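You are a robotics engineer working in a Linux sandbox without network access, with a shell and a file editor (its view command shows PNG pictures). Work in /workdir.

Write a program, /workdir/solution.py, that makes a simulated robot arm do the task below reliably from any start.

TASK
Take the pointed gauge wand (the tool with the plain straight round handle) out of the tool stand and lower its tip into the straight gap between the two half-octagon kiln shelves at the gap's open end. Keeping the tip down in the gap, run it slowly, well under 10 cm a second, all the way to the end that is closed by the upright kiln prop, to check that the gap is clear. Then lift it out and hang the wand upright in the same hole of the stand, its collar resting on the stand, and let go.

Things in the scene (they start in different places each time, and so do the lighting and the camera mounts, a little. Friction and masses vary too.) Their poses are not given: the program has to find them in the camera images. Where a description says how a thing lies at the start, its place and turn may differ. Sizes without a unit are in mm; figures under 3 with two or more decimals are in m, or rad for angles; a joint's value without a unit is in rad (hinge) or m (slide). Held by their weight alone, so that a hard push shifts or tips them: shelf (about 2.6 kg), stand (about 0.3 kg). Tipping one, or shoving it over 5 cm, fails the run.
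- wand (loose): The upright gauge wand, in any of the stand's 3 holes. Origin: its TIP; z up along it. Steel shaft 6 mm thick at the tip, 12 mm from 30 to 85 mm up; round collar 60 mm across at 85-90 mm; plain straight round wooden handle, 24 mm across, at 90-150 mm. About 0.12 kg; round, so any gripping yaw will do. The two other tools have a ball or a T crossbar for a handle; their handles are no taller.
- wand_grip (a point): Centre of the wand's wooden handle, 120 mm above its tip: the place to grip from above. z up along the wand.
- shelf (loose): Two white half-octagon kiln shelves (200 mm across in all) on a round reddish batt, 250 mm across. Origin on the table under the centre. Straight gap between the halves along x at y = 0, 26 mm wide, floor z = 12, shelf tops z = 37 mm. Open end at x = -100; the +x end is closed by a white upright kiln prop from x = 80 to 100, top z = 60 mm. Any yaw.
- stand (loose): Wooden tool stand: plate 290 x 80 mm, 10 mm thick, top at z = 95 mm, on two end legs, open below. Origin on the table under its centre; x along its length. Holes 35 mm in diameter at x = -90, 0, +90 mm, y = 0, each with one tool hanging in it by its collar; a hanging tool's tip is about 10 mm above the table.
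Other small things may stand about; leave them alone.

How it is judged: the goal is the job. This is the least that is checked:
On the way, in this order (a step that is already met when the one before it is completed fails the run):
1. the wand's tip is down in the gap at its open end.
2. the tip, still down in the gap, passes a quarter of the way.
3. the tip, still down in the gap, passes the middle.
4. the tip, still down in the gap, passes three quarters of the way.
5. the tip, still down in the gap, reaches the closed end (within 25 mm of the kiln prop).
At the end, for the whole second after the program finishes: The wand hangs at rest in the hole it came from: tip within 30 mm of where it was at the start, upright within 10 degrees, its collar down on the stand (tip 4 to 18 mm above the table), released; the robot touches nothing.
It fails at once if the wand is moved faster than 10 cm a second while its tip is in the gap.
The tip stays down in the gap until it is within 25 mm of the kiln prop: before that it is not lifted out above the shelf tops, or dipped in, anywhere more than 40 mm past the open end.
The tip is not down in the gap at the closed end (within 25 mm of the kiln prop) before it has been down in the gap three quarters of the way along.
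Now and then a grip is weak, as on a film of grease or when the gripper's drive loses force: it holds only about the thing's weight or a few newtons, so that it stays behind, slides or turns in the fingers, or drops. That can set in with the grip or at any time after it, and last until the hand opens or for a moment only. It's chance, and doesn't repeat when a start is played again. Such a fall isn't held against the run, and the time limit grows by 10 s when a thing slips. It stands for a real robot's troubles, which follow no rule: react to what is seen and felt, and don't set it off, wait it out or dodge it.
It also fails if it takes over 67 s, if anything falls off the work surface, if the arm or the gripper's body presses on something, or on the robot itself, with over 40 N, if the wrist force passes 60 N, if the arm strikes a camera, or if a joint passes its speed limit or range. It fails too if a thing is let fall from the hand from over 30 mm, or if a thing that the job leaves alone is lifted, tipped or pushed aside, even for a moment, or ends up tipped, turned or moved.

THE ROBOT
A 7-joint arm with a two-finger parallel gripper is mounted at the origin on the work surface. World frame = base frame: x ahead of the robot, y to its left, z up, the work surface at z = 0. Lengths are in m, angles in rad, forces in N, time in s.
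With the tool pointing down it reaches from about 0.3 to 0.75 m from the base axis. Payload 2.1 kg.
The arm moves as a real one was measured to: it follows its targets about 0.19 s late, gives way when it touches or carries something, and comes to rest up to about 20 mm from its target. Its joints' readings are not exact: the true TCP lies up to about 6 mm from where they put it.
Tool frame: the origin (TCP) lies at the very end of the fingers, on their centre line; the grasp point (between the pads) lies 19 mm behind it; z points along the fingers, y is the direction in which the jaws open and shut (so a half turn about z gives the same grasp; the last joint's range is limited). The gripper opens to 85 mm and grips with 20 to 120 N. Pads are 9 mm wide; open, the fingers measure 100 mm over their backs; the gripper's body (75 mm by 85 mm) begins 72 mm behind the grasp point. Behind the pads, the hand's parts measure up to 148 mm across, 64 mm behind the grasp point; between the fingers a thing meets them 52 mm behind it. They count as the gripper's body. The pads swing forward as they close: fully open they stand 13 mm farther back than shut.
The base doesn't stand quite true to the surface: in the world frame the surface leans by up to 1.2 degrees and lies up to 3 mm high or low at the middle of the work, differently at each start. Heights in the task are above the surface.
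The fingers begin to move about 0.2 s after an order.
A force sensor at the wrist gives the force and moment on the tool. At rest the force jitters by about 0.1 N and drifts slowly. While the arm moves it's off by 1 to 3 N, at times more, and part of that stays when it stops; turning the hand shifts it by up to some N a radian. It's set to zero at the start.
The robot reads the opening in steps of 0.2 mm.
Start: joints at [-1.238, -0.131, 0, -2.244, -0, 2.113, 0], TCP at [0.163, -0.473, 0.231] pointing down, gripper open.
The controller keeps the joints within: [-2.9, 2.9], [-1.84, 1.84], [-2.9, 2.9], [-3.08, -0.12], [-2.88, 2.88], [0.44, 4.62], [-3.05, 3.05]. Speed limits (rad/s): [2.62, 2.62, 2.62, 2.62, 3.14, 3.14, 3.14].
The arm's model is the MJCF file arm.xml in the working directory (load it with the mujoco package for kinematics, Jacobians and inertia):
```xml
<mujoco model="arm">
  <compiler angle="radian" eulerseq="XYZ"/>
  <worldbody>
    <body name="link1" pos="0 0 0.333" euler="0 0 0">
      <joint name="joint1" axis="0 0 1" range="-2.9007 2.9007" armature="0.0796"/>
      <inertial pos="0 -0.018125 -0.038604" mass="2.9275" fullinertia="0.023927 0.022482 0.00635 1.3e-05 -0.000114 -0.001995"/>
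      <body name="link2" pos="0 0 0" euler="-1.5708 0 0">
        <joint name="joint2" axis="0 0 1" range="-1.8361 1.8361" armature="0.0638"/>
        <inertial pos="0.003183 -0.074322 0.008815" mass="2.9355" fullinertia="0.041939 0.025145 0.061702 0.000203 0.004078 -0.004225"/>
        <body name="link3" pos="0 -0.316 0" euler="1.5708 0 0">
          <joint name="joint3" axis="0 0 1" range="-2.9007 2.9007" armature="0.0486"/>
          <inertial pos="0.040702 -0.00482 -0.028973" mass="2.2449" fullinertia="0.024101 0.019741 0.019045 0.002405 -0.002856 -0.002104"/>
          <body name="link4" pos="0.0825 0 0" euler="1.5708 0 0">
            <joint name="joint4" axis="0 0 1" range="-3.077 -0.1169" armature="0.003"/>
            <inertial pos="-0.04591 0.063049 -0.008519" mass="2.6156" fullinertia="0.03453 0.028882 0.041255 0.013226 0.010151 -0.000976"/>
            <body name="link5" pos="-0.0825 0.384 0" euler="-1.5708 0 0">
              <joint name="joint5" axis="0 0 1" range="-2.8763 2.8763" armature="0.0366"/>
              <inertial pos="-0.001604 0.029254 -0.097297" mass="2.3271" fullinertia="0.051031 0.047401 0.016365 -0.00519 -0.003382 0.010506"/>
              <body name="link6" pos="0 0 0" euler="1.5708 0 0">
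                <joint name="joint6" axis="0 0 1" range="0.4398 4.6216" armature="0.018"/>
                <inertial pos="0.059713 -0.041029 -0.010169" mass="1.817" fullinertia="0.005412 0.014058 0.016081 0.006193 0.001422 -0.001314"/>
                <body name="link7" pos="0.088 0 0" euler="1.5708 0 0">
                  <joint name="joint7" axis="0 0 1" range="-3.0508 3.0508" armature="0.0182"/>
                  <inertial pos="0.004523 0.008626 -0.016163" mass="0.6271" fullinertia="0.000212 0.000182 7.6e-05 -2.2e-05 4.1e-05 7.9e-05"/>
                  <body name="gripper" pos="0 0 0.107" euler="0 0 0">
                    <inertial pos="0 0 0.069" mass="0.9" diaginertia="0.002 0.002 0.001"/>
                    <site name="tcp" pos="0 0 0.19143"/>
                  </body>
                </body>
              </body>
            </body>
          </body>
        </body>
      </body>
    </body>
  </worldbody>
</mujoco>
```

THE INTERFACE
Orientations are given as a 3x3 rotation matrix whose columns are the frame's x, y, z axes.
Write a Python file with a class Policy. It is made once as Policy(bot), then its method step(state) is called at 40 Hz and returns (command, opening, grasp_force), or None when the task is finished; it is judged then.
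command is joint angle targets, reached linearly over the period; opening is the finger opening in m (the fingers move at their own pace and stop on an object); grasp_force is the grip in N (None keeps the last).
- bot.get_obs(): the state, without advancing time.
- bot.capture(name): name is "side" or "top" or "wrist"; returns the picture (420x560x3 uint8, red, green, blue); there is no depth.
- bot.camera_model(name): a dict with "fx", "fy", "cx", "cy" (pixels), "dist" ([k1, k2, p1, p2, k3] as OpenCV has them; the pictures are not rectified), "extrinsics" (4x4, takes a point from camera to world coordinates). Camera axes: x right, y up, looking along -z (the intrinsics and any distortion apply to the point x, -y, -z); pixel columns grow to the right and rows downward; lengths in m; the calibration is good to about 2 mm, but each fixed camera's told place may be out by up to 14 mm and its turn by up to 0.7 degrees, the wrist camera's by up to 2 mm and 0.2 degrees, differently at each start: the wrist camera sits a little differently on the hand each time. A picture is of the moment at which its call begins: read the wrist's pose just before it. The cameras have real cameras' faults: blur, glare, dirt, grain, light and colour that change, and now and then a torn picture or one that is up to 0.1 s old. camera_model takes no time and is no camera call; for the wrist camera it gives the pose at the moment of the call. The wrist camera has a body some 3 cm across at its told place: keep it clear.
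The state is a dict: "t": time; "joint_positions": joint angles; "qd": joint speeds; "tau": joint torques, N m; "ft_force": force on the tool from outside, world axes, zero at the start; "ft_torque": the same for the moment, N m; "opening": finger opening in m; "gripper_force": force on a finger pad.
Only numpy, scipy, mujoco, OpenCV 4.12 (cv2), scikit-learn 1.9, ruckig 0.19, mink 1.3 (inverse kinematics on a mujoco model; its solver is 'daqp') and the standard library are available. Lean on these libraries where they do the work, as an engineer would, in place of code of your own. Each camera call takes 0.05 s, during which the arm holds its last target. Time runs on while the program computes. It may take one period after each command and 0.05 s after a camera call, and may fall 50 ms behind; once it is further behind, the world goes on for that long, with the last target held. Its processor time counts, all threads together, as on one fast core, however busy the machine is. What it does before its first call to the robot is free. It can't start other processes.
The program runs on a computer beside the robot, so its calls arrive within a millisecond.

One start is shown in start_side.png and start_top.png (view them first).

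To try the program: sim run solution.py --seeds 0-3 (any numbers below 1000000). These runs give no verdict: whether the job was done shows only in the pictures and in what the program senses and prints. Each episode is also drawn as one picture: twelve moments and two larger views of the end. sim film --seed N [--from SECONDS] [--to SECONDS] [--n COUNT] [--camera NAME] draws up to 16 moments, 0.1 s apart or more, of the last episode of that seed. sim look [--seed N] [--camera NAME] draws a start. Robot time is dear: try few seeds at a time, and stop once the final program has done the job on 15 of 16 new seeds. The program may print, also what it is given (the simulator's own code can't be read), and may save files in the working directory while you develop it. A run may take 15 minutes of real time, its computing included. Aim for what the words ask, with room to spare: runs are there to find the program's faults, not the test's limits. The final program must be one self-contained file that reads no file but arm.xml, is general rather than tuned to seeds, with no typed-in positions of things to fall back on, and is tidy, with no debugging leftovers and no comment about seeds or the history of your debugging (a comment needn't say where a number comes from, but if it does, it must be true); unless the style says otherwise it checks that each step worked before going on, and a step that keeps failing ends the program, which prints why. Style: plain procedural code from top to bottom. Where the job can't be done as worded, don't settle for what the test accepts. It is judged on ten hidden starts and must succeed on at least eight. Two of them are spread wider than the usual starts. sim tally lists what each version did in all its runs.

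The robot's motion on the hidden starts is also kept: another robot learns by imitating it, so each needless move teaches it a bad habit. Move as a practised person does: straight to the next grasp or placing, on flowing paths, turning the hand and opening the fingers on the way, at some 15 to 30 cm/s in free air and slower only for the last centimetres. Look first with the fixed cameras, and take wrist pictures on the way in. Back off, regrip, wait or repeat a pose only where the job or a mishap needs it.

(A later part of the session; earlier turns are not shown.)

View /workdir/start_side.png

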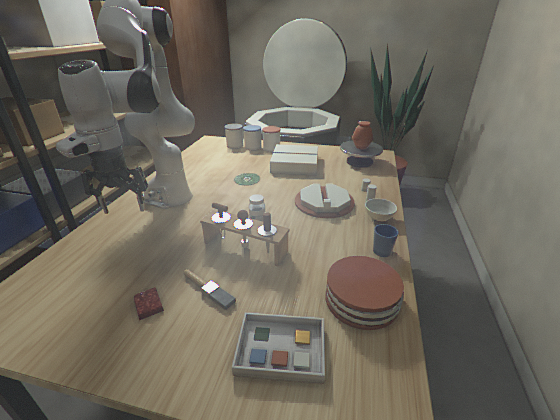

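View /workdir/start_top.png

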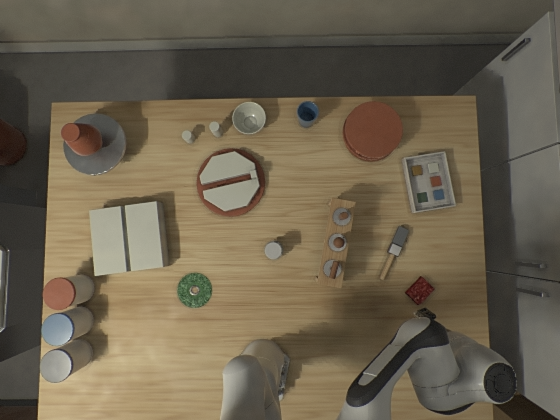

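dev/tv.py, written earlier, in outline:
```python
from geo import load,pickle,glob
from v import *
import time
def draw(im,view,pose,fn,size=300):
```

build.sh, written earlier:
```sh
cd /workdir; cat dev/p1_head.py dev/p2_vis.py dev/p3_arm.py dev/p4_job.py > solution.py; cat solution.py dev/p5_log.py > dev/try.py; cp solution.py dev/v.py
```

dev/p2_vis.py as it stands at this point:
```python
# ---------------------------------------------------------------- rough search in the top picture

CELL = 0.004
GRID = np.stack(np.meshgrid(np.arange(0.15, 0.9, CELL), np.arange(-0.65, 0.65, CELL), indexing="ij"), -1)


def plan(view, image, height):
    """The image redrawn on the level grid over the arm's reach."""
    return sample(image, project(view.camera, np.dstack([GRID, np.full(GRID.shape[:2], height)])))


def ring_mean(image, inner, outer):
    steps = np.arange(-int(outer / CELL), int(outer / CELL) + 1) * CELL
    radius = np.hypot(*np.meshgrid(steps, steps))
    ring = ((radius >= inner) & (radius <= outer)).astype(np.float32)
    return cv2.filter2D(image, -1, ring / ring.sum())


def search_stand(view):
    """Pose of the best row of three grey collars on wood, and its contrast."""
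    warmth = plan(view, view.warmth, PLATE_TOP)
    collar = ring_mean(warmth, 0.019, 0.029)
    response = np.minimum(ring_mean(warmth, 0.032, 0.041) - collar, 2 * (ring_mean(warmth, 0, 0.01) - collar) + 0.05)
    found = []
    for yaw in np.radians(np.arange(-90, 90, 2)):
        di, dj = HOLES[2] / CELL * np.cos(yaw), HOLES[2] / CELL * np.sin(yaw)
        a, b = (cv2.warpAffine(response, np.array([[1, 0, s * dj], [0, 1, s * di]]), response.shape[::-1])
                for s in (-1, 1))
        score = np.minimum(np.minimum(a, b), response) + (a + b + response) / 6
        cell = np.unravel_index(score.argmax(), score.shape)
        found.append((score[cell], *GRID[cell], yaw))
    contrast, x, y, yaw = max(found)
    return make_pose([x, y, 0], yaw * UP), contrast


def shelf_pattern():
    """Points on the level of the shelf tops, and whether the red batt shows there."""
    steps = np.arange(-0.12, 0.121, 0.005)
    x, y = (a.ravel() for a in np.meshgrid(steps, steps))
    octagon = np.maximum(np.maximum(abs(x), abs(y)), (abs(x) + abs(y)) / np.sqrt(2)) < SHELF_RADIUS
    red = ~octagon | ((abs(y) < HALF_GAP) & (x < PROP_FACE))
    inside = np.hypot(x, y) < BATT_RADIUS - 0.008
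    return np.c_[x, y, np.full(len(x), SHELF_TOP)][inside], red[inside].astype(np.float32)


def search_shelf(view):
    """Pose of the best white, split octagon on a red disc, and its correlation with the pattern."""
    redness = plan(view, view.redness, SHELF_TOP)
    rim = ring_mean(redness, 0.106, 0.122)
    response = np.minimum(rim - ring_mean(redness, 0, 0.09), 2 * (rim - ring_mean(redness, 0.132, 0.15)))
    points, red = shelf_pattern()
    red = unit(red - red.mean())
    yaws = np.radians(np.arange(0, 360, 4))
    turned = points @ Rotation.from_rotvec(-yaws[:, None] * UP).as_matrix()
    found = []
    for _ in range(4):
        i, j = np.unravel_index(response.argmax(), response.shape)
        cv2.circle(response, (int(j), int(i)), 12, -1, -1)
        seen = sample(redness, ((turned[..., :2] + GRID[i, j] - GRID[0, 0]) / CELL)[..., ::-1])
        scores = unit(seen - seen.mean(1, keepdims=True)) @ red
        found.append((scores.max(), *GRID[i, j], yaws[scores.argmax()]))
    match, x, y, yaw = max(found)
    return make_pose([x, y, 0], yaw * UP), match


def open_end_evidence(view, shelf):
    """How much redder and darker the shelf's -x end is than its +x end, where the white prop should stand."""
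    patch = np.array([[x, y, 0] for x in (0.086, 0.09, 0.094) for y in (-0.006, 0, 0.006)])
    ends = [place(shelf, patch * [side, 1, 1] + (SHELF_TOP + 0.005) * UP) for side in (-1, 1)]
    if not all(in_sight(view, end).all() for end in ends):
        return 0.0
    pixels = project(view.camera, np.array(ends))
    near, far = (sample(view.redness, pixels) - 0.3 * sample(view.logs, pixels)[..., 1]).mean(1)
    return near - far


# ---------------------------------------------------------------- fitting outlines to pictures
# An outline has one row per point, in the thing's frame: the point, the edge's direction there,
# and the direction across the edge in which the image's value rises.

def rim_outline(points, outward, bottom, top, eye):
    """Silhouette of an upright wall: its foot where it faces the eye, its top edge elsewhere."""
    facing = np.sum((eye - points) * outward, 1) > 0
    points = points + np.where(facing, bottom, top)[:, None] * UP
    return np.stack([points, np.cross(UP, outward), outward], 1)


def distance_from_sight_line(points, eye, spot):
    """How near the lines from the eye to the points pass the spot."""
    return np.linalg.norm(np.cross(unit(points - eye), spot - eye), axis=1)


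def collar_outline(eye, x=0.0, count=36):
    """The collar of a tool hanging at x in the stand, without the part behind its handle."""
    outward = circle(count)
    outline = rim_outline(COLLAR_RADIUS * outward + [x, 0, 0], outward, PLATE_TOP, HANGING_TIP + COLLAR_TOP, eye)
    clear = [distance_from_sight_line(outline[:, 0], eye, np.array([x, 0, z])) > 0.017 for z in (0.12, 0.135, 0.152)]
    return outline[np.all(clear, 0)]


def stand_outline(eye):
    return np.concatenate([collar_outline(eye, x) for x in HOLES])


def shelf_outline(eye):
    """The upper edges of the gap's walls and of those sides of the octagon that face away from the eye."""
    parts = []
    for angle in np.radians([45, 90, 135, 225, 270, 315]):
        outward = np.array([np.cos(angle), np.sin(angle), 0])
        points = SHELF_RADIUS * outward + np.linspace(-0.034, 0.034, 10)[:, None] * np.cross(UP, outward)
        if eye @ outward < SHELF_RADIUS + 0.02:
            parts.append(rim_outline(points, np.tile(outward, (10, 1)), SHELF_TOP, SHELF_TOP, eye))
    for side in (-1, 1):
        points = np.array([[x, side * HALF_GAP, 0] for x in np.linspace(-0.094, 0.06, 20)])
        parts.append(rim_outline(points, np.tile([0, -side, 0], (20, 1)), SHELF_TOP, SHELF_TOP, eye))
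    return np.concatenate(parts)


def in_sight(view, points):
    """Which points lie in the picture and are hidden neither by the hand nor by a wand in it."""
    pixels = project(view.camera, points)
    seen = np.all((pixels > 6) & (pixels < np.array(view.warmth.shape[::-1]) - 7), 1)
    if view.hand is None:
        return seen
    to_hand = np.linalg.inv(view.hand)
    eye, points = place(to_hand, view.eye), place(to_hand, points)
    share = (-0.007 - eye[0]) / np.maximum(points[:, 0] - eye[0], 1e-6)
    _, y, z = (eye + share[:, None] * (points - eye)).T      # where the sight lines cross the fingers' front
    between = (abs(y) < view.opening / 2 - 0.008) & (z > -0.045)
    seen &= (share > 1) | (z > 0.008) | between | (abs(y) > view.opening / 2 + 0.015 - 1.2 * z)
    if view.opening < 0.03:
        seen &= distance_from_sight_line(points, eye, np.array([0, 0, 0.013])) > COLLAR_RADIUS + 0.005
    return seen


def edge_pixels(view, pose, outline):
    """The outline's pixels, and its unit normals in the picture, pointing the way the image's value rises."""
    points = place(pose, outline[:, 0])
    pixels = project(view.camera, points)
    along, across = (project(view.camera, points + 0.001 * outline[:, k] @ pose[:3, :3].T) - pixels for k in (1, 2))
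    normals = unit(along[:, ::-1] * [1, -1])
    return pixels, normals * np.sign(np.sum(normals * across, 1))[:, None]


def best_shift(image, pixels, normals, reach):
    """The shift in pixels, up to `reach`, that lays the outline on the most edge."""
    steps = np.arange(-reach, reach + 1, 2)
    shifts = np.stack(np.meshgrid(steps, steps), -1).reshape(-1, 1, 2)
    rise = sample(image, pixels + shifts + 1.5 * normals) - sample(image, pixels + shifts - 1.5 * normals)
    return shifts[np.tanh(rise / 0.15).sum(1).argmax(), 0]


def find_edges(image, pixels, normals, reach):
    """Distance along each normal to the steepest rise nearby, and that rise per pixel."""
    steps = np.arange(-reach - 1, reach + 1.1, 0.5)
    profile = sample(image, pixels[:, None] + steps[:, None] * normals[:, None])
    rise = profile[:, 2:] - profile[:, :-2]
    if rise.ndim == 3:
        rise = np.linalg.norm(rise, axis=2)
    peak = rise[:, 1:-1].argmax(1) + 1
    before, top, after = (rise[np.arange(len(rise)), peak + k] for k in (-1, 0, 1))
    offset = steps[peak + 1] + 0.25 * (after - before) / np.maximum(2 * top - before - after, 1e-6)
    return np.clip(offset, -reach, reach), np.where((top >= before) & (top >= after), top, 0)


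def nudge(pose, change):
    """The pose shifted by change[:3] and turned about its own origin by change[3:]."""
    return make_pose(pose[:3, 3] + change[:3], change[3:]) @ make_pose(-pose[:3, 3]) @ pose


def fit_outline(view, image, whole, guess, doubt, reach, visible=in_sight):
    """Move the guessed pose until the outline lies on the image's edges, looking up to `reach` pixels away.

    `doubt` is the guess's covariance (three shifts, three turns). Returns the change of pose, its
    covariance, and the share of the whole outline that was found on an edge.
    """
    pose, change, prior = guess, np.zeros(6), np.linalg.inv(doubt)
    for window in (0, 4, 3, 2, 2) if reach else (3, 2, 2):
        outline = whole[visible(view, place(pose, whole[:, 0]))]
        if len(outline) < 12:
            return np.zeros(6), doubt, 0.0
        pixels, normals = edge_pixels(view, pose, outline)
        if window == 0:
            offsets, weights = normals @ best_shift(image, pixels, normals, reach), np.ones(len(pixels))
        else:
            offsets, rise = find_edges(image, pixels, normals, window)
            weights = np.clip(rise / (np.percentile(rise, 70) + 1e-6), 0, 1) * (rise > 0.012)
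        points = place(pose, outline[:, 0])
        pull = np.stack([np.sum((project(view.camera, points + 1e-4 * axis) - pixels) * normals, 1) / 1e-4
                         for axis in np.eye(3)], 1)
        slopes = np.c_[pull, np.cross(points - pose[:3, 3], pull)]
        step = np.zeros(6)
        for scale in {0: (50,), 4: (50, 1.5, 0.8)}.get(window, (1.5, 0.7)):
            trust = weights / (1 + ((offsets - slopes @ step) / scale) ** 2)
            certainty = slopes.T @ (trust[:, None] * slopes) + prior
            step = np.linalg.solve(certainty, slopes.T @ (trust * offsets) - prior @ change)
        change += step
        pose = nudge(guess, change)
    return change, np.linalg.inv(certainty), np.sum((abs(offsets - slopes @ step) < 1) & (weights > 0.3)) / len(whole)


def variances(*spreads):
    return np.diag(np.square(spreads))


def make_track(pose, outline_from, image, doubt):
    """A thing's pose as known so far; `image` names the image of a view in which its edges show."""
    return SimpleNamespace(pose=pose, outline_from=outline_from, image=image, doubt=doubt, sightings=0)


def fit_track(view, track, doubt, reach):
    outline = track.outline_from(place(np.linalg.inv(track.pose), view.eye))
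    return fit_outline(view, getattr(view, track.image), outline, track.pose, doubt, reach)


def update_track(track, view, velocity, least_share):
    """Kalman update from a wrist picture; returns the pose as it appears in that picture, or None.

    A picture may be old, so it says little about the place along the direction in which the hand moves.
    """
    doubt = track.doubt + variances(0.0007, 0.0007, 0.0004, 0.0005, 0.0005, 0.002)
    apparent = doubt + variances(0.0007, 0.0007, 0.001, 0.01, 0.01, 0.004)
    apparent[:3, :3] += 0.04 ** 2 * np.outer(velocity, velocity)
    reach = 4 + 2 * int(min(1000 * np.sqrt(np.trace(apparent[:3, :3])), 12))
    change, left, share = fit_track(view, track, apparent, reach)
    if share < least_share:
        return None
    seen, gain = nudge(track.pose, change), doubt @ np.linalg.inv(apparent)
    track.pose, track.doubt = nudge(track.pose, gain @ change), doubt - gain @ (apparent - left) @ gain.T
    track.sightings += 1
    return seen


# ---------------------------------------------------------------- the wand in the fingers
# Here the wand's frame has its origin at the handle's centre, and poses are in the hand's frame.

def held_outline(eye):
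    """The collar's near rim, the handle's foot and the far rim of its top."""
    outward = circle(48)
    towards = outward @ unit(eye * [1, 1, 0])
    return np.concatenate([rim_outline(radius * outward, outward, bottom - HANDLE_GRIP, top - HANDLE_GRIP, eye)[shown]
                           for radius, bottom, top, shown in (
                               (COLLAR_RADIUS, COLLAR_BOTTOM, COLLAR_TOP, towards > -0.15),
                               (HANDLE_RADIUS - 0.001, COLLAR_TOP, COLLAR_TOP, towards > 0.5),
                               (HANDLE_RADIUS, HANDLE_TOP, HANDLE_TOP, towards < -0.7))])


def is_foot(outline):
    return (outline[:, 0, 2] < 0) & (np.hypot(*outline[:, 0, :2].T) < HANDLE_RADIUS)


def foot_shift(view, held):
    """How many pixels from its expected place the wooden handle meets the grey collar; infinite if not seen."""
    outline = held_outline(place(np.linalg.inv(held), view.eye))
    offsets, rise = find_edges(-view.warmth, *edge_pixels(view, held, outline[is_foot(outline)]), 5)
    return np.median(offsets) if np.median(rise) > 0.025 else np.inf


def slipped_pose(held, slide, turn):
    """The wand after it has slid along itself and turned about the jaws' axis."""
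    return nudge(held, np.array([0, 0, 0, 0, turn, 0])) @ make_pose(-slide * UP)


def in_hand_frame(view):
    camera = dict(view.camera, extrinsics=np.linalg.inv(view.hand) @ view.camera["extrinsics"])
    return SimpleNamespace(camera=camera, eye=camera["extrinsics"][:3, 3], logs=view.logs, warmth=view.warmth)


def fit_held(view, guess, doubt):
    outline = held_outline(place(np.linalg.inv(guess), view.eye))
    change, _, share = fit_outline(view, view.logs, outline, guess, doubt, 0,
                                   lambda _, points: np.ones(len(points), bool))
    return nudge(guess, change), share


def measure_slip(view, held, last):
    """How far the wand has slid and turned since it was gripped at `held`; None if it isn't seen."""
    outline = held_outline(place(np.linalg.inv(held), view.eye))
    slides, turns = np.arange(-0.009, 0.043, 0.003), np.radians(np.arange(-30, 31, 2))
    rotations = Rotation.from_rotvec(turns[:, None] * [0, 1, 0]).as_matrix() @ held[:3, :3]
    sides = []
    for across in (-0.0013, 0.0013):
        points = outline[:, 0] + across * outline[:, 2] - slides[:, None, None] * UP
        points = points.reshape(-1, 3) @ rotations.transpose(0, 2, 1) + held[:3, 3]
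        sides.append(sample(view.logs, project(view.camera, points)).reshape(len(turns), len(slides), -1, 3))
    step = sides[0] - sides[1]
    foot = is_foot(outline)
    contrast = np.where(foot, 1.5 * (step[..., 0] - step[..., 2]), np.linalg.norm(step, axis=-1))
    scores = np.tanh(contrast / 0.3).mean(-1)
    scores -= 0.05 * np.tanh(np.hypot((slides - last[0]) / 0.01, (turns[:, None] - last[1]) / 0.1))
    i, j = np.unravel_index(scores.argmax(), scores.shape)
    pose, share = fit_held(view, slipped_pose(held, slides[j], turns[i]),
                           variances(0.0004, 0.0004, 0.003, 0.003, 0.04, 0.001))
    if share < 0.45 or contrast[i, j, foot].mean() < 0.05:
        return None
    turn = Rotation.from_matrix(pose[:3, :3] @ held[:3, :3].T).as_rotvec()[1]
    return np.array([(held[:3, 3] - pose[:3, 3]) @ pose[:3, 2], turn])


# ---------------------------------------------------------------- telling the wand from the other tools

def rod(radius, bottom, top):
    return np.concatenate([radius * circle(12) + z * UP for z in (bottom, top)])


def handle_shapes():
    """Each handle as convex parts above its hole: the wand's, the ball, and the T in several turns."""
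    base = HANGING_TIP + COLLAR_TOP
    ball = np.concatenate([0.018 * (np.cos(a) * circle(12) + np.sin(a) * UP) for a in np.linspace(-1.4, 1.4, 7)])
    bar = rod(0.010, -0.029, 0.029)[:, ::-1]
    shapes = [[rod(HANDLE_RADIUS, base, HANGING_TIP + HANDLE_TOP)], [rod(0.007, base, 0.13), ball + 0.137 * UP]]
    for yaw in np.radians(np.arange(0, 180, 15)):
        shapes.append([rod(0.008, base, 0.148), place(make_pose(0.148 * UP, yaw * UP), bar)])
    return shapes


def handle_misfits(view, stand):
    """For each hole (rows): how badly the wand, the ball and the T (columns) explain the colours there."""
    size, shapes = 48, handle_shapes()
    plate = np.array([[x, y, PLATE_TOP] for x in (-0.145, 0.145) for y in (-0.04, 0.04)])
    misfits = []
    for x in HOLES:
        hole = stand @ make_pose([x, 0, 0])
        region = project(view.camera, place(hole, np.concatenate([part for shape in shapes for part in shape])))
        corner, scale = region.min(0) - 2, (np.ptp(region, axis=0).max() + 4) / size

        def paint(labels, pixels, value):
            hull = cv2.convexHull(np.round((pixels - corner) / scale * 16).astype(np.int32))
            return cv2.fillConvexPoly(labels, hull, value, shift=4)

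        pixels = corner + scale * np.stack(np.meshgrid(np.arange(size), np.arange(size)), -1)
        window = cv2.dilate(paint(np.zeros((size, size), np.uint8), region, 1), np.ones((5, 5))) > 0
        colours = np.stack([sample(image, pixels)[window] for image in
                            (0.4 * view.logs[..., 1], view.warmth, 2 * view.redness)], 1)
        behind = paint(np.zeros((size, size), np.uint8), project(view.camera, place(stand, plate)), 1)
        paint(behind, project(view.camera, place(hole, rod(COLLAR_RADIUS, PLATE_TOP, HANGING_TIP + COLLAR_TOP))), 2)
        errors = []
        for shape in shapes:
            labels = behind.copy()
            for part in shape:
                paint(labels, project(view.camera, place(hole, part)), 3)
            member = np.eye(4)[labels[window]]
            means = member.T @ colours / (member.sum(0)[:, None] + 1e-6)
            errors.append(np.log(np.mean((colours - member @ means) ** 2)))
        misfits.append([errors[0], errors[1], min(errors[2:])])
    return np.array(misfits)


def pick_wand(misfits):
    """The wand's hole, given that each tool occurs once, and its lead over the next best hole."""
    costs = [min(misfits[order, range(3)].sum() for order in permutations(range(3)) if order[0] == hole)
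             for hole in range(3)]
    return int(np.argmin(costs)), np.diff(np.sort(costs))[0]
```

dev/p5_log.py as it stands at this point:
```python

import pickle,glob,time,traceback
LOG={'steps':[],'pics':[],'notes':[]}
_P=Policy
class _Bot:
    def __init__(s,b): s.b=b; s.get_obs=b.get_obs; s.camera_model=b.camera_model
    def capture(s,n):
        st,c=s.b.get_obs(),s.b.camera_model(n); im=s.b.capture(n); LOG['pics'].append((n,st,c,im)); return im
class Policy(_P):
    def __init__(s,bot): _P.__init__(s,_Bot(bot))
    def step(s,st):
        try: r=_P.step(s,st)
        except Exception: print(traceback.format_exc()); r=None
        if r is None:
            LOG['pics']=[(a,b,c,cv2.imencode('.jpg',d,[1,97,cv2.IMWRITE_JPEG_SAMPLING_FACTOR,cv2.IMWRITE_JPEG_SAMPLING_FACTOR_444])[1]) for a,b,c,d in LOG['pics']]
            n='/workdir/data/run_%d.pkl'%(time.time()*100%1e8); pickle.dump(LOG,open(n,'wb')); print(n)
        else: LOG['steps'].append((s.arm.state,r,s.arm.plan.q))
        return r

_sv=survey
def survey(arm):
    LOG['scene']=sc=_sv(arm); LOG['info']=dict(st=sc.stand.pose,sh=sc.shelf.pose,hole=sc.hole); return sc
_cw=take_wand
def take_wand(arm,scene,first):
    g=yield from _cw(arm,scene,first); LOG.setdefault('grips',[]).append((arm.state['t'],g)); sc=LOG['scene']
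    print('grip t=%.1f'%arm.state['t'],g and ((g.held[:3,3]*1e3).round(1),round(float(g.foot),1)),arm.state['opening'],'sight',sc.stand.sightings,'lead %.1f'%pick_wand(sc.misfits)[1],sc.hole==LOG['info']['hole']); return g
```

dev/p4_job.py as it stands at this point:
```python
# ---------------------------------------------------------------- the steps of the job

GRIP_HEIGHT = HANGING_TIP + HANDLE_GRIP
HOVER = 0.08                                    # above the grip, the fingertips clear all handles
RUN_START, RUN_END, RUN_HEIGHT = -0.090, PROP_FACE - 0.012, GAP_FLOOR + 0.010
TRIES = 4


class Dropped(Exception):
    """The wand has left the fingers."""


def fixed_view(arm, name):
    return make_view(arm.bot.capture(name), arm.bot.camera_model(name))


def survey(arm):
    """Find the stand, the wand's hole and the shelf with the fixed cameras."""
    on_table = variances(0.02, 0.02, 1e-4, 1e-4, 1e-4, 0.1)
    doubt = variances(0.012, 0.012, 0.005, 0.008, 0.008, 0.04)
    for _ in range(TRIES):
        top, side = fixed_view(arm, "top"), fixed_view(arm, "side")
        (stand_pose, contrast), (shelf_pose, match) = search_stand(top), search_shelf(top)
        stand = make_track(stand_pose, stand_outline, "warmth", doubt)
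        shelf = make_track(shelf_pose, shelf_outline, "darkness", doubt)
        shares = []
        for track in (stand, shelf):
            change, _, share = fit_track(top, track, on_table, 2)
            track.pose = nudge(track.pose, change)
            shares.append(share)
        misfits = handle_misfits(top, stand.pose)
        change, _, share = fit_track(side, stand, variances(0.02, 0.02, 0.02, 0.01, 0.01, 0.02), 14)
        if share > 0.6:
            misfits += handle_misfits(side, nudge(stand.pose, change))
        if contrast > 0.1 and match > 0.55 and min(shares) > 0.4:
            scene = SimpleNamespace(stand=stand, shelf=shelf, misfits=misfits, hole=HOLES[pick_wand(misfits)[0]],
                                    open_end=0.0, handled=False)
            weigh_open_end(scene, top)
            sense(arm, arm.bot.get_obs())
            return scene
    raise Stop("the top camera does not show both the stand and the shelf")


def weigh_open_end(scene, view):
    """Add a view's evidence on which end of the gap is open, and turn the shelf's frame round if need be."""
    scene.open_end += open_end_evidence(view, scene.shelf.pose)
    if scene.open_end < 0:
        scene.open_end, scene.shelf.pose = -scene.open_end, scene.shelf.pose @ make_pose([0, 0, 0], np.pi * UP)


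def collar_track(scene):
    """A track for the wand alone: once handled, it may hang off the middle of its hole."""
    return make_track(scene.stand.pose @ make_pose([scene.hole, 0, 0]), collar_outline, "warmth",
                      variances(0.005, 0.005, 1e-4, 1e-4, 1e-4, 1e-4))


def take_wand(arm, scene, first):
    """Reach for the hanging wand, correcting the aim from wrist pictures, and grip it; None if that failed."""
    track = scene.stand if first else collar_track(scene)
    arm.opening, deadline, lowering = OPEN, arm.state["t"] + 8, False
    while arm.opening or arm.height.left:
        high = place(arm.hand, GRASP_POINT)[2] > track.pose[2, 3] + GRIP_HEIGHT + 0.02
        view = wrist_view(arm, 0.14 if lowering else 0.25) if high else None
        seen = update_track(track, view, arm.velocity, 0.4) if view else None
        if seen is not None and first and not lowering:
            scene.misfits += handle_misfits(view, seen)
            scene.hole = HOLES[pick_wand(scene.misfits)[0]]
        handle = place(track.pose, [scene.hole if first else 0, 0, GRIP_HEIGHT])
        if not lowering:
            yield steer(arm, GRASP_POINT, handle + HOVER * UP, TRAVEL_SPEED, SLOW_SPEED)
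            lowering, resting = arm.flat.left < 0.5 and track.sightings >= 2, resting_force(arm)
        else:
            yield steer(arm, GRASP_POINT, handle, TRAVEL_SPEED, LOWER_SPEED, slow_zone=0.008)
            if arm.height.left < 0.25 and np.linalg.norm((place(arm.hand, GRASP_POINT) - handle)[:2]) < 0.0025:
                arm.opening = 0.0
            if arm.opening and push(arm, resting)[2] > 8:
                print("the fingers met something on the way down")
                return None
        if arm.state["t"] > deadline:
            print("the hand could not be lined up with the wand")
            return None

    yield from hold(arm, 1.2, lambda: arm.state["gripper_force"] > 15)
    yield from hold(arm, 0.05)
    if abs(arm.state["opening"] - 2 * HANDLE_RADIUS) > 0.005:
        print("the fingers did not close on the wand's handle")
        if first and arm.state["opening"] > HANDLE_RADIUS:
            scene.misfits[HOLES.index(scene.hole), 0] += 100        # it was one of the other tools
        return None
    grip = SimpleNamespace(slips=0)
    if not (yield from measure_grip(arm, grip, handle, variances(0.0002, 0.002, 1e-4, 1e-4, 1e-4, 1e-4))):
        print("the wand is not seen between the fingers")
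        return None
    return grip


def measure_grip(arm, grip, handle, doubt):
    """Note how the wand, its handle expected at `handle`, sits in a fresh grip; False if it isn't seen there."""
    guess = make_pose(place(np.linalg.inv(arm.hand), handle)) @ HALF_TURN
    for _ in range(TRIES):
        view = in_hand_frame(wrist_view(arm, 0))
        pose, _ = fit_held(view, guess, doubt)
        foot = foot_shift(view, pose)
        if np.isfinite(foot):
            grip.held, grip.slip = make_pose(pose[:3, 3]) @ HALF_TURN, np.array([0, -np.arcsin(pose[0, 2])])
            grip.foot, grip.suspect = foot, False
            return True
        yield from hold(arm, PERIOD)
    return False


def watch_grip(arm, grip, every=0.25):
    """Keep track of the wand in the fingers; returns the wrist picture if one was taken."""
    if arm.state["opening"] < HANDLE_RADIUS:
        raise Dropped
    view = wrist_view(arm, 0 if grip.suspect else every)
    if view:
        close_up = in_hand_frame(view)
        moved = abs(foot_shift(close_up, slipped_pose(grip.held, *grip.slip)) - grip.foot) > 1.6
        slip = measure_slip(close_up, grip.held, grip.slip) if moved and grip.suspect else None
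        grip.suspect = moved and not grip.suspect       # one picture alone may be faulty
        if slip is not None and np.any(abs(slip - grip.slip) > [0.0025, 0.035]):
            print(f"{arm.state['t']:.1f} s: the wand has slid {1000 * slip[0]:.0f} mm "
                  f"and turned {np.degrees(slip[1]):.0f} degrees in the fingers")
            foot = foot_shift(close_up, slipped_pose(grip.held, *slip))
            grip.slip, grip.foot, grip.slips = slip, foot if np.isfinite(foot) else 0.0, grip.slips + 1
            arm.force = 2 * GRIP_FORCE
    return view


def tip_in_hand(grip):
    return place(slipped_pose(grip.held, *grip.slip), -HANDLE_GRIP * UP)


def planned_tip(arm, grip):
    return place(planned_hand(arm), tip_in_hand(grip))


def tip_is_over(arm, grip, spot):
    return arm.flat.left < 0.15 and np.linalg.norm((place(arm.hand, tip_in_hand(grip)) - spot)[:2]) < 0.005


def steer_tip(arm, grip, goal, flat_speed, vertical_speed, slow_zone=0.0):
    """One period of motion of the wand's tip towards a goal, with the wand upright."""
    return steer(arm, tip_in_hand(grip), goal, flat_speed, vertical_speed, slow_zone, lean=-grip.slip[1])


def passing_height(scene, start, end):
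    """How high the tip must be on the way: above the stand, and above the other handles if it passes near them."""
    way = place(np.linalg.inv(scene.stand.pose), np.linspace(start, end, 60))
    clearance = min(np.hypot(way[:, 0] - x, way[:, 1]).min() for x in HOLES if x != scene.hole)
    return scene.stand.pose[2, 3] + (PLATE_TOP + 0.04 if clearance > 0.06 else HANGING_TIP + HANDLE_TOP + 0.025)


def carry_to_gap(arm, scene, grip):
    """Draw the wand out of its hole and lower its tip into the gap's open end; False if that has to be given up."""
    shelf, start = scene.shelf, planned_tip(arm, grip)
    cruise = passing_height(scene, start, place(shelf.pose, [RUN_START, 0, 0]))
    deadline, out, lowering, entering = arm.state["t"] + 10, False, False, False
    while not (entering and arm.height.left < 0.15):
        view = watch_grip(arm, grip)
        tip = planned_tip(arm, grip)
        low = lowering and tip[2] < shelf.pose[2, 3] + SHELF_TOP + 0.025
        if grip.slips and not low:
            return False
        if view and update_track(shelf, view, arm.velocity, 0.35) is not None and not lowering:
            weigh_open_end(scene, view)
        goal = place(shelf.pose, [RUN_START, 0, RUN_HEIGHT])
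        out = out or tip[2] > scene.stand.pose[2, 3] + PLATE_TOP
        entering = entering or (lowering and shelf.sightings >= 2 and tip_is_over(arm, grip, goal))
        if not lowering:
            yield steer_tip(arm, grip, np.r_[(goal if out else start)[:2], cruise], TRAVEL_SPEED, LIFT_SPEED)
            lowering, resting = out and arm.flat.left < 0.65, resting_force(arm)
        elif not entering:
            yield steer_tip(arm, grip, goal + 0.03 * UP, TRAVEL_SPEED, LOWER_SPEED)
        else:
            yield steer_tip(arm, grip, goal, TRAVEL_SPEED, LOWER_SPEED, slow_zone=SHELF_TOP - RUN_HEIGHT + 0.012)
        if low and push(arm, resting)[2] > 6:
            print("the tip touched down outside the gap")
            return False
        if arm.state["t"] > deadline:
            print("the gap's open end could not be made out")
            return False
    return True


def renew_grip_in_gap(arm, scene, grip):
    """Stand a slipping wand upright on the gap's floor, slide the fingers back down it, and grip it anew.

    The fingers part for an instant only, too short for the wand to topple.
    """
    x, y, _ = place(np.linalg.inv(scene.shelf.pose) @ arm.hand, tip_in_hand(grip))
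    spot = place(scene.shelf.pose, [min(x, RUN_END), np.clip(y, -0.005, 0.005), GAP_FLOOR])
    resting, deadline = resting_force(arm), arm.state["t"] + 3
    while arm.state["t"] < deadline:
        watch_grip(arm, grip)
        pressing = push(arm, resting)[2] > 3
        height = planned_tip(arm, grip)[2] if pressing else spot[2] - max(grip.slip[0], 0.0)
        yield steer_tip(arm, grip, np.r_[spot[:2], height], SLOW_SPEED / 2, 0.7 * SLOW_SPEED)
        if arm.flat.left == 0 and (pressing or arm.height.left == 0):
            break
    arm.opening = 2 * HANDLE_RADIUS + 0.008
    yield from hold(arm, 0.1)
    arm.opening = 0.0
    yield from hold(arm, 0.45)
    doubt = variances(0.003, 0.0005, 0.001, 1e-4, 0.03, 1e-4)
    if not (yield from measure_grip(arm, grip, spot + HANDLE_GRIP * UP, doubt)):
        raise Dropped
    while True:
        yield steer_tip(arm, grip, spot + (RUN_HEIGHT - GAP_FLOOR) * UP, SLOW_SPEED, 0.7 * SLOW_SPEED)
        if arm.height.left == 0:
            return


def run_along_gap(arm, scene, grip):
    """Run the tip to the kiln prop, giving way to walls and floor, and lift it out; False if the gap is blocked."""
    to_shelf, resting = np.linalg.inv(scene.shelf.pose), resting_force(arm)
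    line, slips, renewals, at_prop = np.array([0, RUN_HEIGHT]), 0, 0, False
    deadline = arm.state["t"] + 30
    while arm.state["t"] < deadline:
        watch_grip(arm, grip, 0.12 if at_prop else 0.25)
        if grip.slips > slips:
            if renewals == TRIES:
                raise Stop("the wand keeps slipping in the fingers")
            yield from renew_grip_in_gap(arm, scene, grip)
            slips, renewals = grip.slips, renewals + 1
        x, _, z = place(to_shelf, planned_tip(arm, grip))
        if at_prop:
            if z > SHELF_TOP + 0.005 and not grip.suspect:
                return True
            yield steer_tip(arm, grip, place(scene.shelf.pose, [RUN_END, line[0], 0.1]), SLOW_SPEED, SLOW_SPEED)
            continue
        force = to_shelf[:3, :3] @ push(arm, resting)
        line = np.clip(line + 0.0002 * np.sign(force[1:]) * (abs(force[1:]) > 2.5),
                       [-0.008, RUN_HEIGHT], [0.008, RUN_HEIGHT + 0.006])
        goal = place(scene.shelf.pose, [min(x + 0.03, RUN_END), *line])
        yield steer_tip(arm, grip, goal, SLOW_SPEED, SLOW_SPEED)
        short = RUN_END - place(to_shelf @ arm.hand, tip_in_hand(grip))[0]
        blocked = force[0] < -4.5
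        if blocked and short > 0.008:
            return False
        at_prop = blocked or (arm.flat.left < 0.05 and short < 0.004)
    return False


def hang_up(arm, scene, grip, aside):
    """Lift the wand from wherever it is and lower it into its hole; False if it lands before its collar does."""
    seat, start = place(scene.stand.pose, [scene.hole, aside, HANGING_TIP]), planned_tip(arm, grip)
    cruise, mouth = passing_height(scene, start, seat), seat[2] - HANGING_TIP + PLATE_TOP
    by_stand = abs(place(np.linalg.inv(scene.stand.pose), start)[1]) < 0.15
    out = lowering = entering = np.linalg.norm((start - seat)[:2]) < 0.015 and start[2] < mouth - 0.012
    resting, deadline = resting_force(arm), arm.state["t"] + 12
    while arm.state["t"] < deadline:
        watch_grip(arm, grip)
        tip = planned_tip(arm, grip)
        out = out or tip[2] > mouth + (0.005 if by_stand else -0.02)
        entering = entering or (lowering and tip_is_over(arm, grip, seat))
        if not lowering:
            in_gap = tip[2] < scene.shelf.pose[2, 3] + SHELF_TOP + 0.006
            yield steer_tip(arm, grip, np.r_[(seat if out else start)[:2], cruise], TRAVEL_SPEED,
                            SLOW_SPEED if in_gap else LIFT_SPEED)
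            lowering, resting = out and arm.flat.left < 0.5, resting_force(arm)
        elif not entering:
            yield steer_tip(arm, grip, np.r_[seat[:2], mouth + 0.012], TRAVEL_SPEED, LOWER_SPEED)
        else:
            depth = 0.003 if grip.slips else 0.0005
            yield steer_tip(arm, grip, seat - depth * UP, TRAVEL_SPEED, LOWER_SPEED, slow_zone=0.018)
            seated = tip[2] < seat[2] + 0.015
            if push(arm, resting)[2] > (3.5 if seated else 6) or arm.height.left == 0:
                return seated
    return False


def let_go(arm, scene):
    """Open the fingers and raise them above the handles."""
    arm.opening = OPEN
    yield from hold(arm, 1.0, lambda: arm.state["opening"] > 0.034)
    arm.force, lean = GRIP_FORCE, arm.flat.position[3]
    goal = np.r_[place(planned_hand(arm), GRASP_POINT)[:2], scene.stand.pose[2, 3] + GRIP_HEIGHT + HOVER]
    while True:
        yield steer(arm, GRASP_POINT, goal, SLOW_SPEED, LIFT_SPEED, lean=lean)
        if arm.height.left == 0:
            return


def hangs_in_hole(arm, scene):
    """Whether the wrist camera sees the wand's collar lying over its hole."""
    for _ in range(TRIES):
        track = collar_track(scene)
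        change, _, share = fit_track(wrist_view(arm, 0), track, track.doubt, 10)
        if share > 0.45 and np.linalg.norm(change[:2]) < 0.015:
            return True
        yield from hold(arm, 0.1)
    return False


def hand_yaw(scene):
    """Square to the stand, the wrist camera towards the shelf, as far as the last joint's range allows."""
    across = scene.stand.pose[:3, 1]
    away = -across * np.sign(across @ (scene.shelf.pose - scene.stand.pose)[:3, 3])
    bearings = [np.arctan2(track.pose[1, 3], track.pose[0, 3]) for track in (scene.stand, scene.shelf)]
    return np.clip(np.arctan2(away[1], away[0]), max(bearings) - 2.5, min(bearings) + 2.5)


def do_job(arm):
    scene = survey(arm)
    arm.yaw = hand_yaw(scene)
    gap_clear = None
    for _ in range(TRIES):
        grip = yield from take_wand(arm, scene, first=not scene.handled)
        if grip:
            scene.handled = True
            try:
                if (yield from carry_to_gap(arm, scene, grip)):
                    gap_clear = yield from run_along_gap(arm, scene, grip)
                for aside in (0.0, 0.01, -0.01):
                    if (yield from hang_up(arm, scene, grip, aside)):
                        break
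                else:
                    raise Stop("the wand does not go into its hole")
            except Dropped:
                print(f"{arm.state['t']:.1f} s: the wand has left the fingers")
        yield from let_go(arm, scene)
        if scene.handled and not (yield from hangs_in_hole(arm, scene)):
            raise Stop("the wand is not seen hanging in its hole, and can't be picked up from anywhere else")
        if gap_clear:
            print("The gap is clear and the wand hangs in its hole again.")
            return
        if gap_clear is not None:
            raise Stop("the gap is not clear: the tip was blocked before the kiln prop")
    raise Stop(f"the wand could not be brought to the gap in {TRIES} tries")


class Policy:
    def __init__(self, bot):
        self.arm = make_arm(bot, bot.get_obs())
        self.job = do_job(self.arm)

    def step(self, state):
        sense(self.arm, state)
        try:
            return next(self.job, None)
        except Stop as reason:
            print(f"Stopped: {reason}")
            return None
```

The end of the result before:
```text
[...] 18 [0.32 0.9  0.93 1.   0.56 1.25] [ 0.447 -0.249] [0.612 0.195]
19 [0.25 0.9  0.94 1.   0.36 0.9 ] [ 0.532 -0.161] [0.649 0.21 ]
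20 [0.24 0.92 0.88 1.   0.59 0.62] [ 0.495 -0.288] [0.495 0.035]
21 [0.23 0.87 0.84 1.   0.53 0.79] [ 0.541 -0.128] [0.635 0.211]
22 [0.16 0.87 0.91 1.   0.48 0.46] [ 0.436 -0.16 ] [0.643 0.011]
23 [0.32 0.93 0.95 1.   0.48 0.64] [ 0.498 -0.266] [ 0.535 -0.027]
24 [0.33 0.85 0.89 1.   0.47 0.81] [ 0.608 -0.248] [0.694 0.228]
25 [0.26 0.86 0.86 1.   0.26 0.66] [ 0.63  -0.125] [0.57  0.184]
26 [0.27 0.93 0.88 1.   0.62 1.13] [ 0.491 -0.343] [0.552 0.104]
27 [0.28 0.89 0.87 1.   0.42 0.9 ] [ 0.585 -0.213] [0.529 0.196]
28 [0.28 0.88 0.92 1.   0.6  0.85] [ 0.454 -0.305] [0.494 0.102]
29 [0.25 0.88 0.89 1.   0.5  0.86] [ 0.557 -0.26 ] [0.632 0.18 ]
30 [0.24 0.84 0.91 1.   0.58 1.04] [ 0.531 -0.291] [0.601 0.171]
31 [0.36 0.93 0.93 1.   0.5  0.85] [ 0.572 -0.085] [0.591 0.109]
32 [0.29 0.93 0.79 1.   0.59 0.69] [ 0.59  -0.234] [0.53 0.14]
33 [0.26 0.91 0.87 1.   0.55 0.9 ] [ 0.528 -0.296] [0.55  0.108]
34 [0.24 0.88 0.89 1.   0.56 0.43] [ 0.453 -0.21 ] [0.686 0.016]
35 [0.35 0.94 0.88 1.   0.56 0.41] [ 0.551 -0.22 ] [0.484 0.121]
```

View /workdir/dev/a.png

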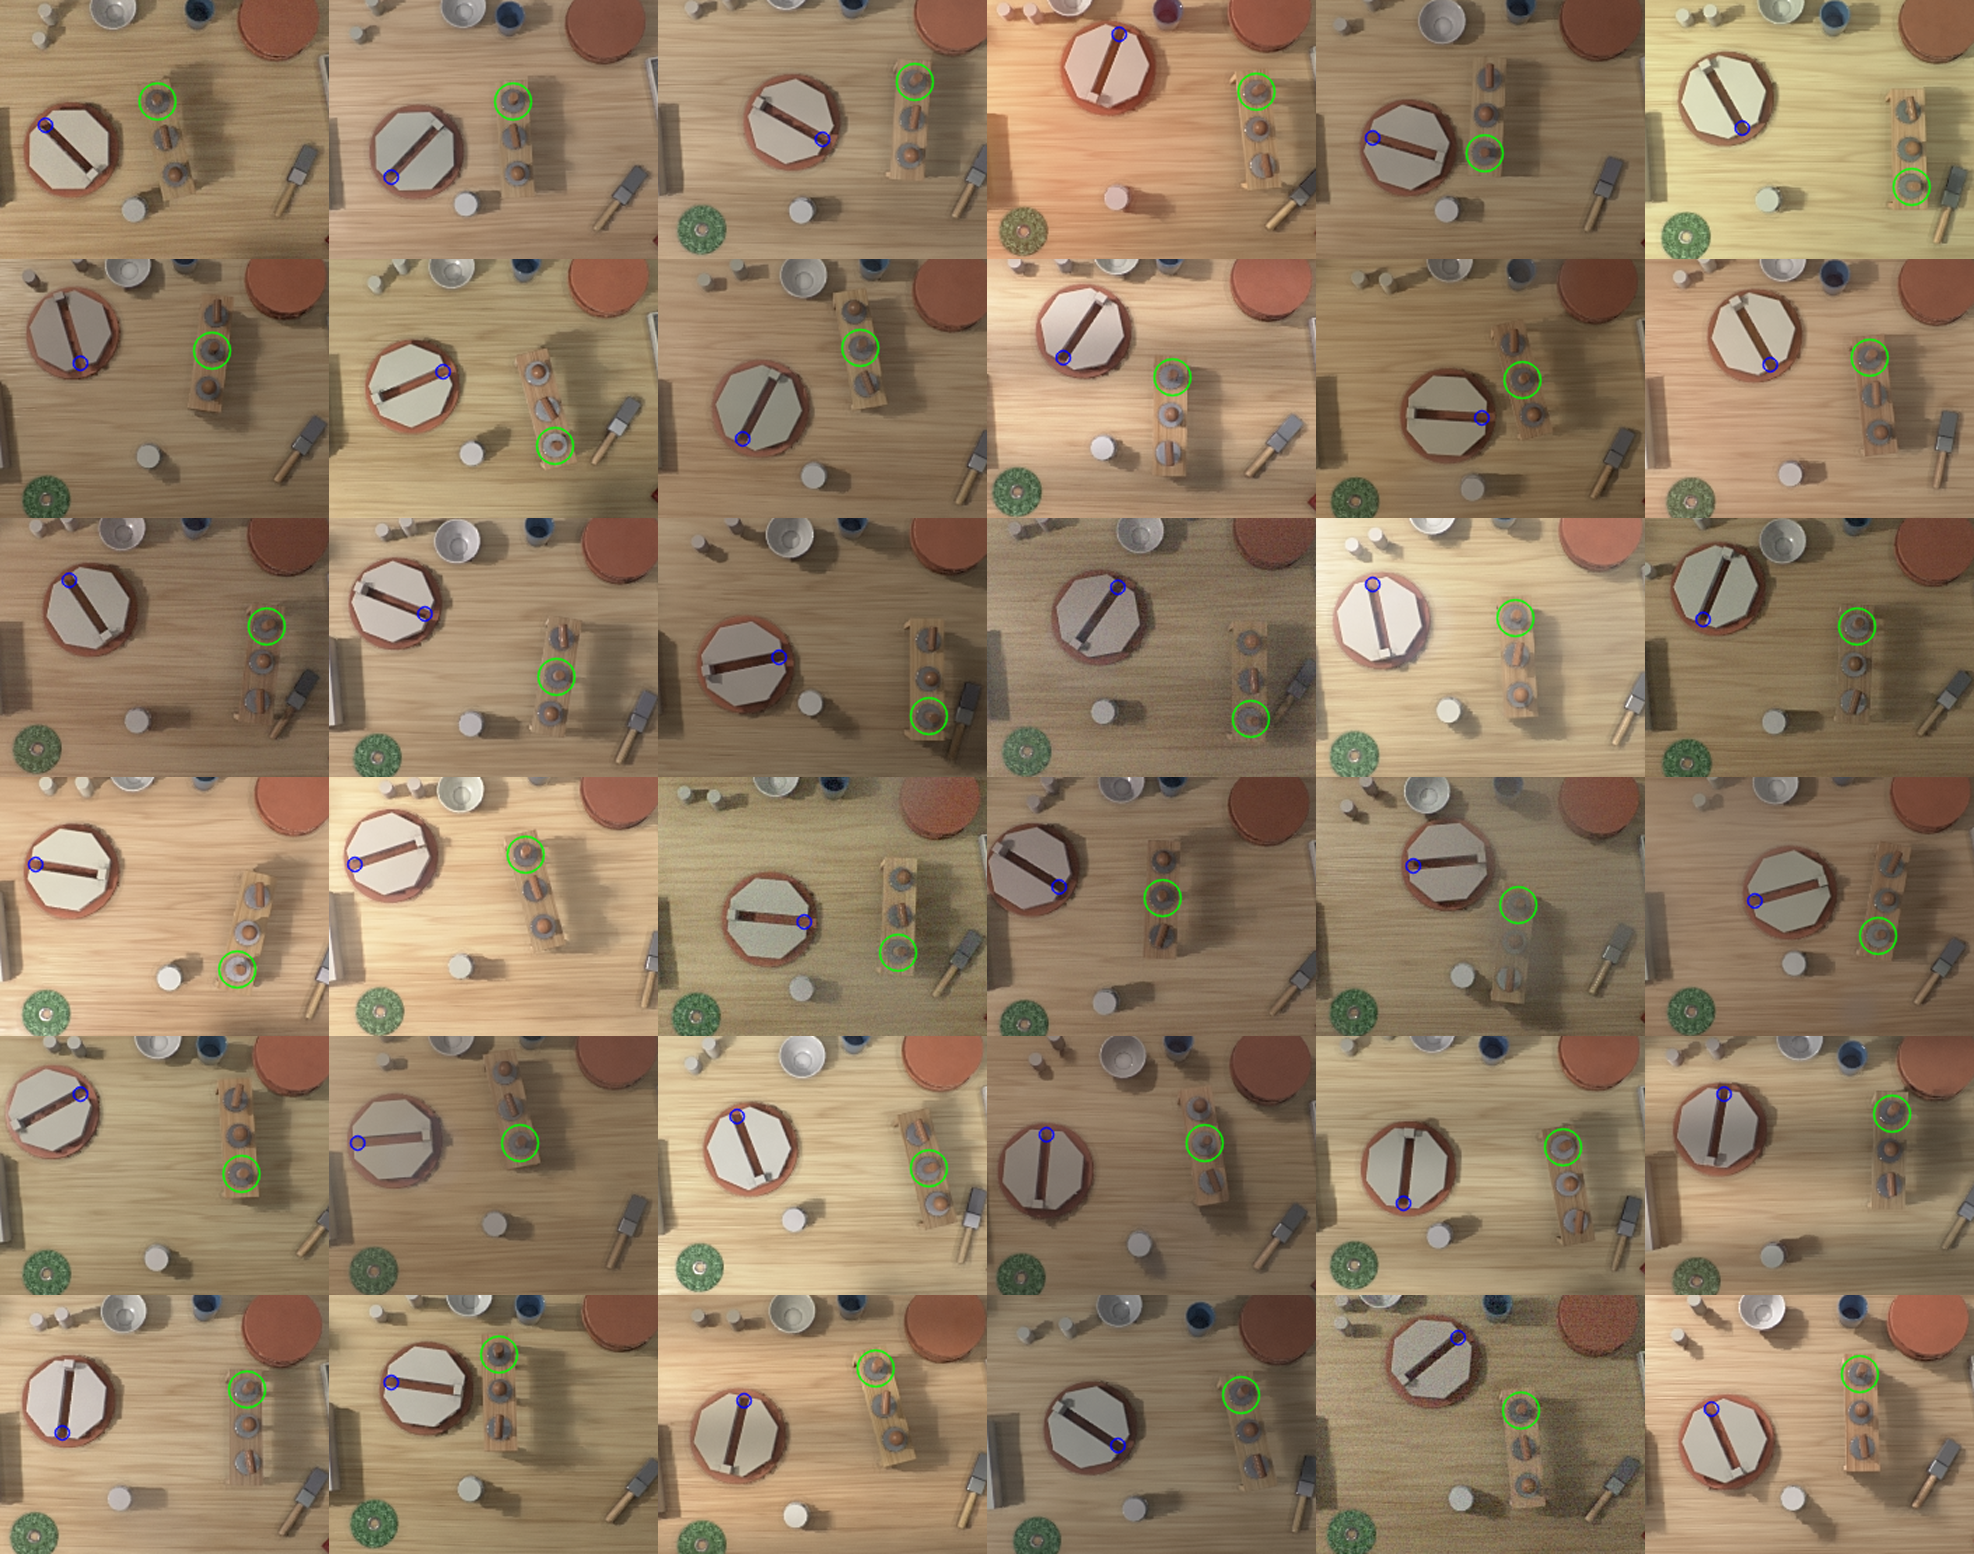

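```bash
cd /workdir; python - <<'E'
s=open('dev/p2_vis.py').read()
s=s.replace('"""Pose of the best row of three grey collars on wood, and its contrast."""','"""Poses of the rows of three grey collars on wood that stand out most, the best first."""')
s=s.replace('''    contrast, x, y, yaw = max(found)
    return make_pose([x, y, 0], yaw * UP), contrast
''','''    poses = []
    for _, x, y, yaw in sorted(found, reverse=True):
        if all(np.linalg.norm(pose[:2, 3] - [x, y]) > 0.03 for pose in poses):
            poses.append(make_pose([x, y, 0], yaw * UP))
    return poses[:4]
''')
open('dev/p2_vis.py','w').write(s)
s=open('dev/p4_job.py').read()
a=s.index('def survey');b=s.index('def weigh_open_end')
s=s[:a]+'''def track_from_top(top, pose, outline_from, image):
    """Start a track at a rough pose, fitted to the top picture; also returns the share of its outline found there."""
    track = make_track(pose, outline_from, image, variances(0.012, 0.012, 0.005, 0.008, 0.008, 0.04))
    change, _, share = fit_track(top, track, variances(0.02, 0.02, 1e-4, 1e-4, 1e-4, 0.1), 2)
    track.pose = nudge(pose, change)
    return track, share


def find_stand(top, side):
    """The stand, if the two fixed cameras bear it out, and their evidence on which tool hangs where."""
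    for pose in search_stand(top):
        stand, top_share = track_from_top(top, pose, stand_outline, "warmth")
        change, _, side_share = fit_track(side, stand, variances(0.02, 0.02, 0.02, 0.01, 0.01, 0.02), 14)
        if top_share > 0.75 or top_share + side_share > 1.25:
            misfits = handle_misfits(top, stand.pose)
            return stand, misfits + (handle_misfits(side, nudge(stand.pose, change)) if side_share > 0.6 else 0)
    return None, None


def survey(arm):
    """Find the stand, the wand's hole and the shelf with the fixed cameras."""
    for _ in range(TRIES):
        top, side = fixed_view(arm, "top"), fixed_view(arm, "side")
        stand, misfits = find_stand(top, side)
        pose, match = search_shelf(top)
        shelf, share = track_from_top(top, pose, shelf_outline, "darkness")
        if stand and match > 0.55 and share > 0.5:
            scene = SimpleNamespace(stand=stand, shelf=shelf, misfits=misfits, hole=pick_wand(misfits),
                                    open_end=0.0, handled=False)
            weigh_open_end(scene, top)
            sense(arm, arm.bot.get_obs())
            return scene
    raise Stop("the fixed cameras do not show both the stand and the shelf")


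'''+s[b:]
s=s.replace("HOLES[pick_wand(scene.misfits)[0]]","pick_wand(scene.misfits)")
s=s.replace('''def carry_to_gap''','''def entry_point(scene):
    """Where the tip goes down: at the open end, a little further in if the collar would brush the other tools."""
    spots = place(scene.shelf.pose, [[x, 0, RUN_HEIGHT] for x in np.linspace(RUN_START, RUN_START + 0.012, 13)])
    x, y, _ = place(np.linalg.inv(scene.stand.pose), spots).T
    room = np.hypot(np.maximum(abs(x) - HOLES[2], 0), y)
    return spots[np.argmax(np.minimum(room, 2 * COLLAR_RADIUS))]


def carry_to_gap''')
s=s.replace("place(shelf.pose, [RUN_START, 0, 0])","entry_point(scene)").replace("goal = place(shelf.pose, [RUN_START, 0, RUN_HEIGHT])","goal = entry_point(scene)").replace("arm.flat.left < 0.65","arm.flat.left < 0.55")
open('dev/p4_job.py','w').write(s)
s=open('dev/p2_vis.py').read()
a=s.index('def pick_wand')
s=s[:a]+'''def pick_wand(misfits):
    """Where along the stand the wand hangs, given that each tool occurs once."""
    return HOLES[min(permutations(range(3)), key=lambda order: misfits[order, range(3)].sum())[0]]


'''
open('dev/p2_vis.py','w').write(s)
s=open('dev/p5_log.py').read()
s=s.replace("'lead %.1f'%pick_wand(sc.misfits)[1],","");open('dev/p5_log.py','w').write(s)
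E
sh dev/build.sh; cat > dev/tsv2.py <<'E'
from tv import *
D=[pickle.load(open(f,'rb')) for f in sorted(glob.glob('data/sv*'))]+[{n:(d[n][0],d[n+'_m']) for n in('top','side')} for d in load()]
T=[];F=[]
for d in D:
    top=make_view(*d['top']);side=make_view(*d['side'])
    for k,p in enumerate(search_stand(top)):
        st,a=track_from_top(top,p,stand_outline,'warmth');b=fit_track(side,st,variances(0.02,0.02,0.02,0.01,0.01,0.02),14)[2]
        (F if k else T).append((a,b,a+b))
print(np.percentile(T,[0,2,5,50],axis=0),np.percentile(F,[50,90,98,100],axis=0),sep='\n')
E
python dev/tsv2.py
mk(){ (cat dev/try.py; python -c "print(open('dev/p6_fault.py').read()%'''$2''')") > dev/$1.py; }
sed -i "s/if s.left>0 and s.left%%20==0: print.*/pass/" dev/p6_fault.py
mk fd "[('run_along_gap',0,999,.0238)]"; sim run dev/fd.py --seeds 44-47 | grep -v drawn
```

```text
[[0.552 0.667 1.5  ]
 [0.788 0.682 1.56 ]
 [0.801 0.723 1.616]
 [0.913 0.897 1.787]]
[[0.417 0.402 0.811]
 [0.66  0.644 1.268]
 [0.705 0.681 1.357]
 [0.748 0.747 1.495]]
seed 44: ran (21.73 s, 0.18 s of it while the program computed)
  peaks (forces smoothed over 0.04 s; joint_speed as a share of its limit): {'wrist_N': 8.61, 'joint_speed': 0.28}
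  printed:
      [0.0 take_wand]
    grip t=4.5 (array([ -1.1,  -0.4, -16.4]), 1.3) 0.02204 sight 9 True
      [4.4 carry_to_gap]
      [8.4 run_along_gap]
      fault at 8.41
    12.1 s: the wand has slid 12 mm and turned -1 degrees in the fingers
      [12.0 renew_grip_in_gap]
    12.7 s: the wand has slid 9 mm and turned -0 degrees in the fingers
      [14.1 run_along_gap]
      [15.4 hang_up]
      [19.1 let_go]
    The gap is clear and the wand hangs in its hole again.
    /workdir/data/run_22562728.pkl
seed 45: ran (20.08 s, 0.11 s of it while the program computed)
  peaks (forces smoothed over 0.04 s; joint_speed as a share of its limit): {'wrist_N': 3.96, 'joint_speed': 0.3}
  printed:
      [0.0 take_wand]
    grip t=4.0 (array([ -0.3,  -1.4, -17. ]), -0.6) 0.022344000000000003 sight 13 True
      [3.9 carry_to_gap]
      [7.9 run_along_gap]
      fault at 7.86
      [12.7 hang_up]
      [16.9 let_go]
      [18.1 hangs_in_hole]
    Stopped: the wand is not seen hanging in its hole, and can't be picked up from anywhere else
    /workdir/data/run_22563184.pkl
seed 46: ran (21.32 s, 0.17 s of it while the program computed)
  peaks (forces smoothed over 0.04 s; joint_speed as a share of its limit): {'wrist_N': 7.77, 'joint_speed': 0.25}
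  printed:
      [0.0 take_wand]
    grip t=3.3 (array([ -1.,  -1., -17.]), 0.2) 0.022344000000000003 sight 9 True
      [3.2 carry_to_gap]
      [7.5 run_along_gap]
      fault at 7.46
    11.4 s: the wand has slid 12 mm and turned 4 degrees in the fingers
      [11.3 renew_grip_in_gap]
      [13.0 run_along_gap]
      [14.4 hang_up]
      [18.7 let_go]
    The gap is clear and the wand hangs in its hole again.
    /workdir/data/run_22564133.pkl
seed 47: ran (22.09 s, 0.19 s of it while the program computed)
  peaks (forces smoothed over 0.04 s; joint_speed as a share of its limit): {'wrist_N': 6.03, 'joint_speed': 0.4}
  printed:
      [0.0 take_wand]
    grip t=3.9 (array([ -0.6,  -0.3, -17.2]), -0.4) 0.022344000000000003 sight 8 True
      [3.8 carry_to_gap]
      [8.5 run_along_gap]
      fault at 8.52
    12.2 s: the wand has slid 10 mm and turned 0 degrees in the fingers
      [12.1 renew_grip_in_gap]
      [13.9 run_along_gap]
      [15.2 hang_up]
      [19.4 let_go]
    The gap is clear and the wand hangs in its hole again.
    /workdir/data/run_22564670.pkl
4 run
```

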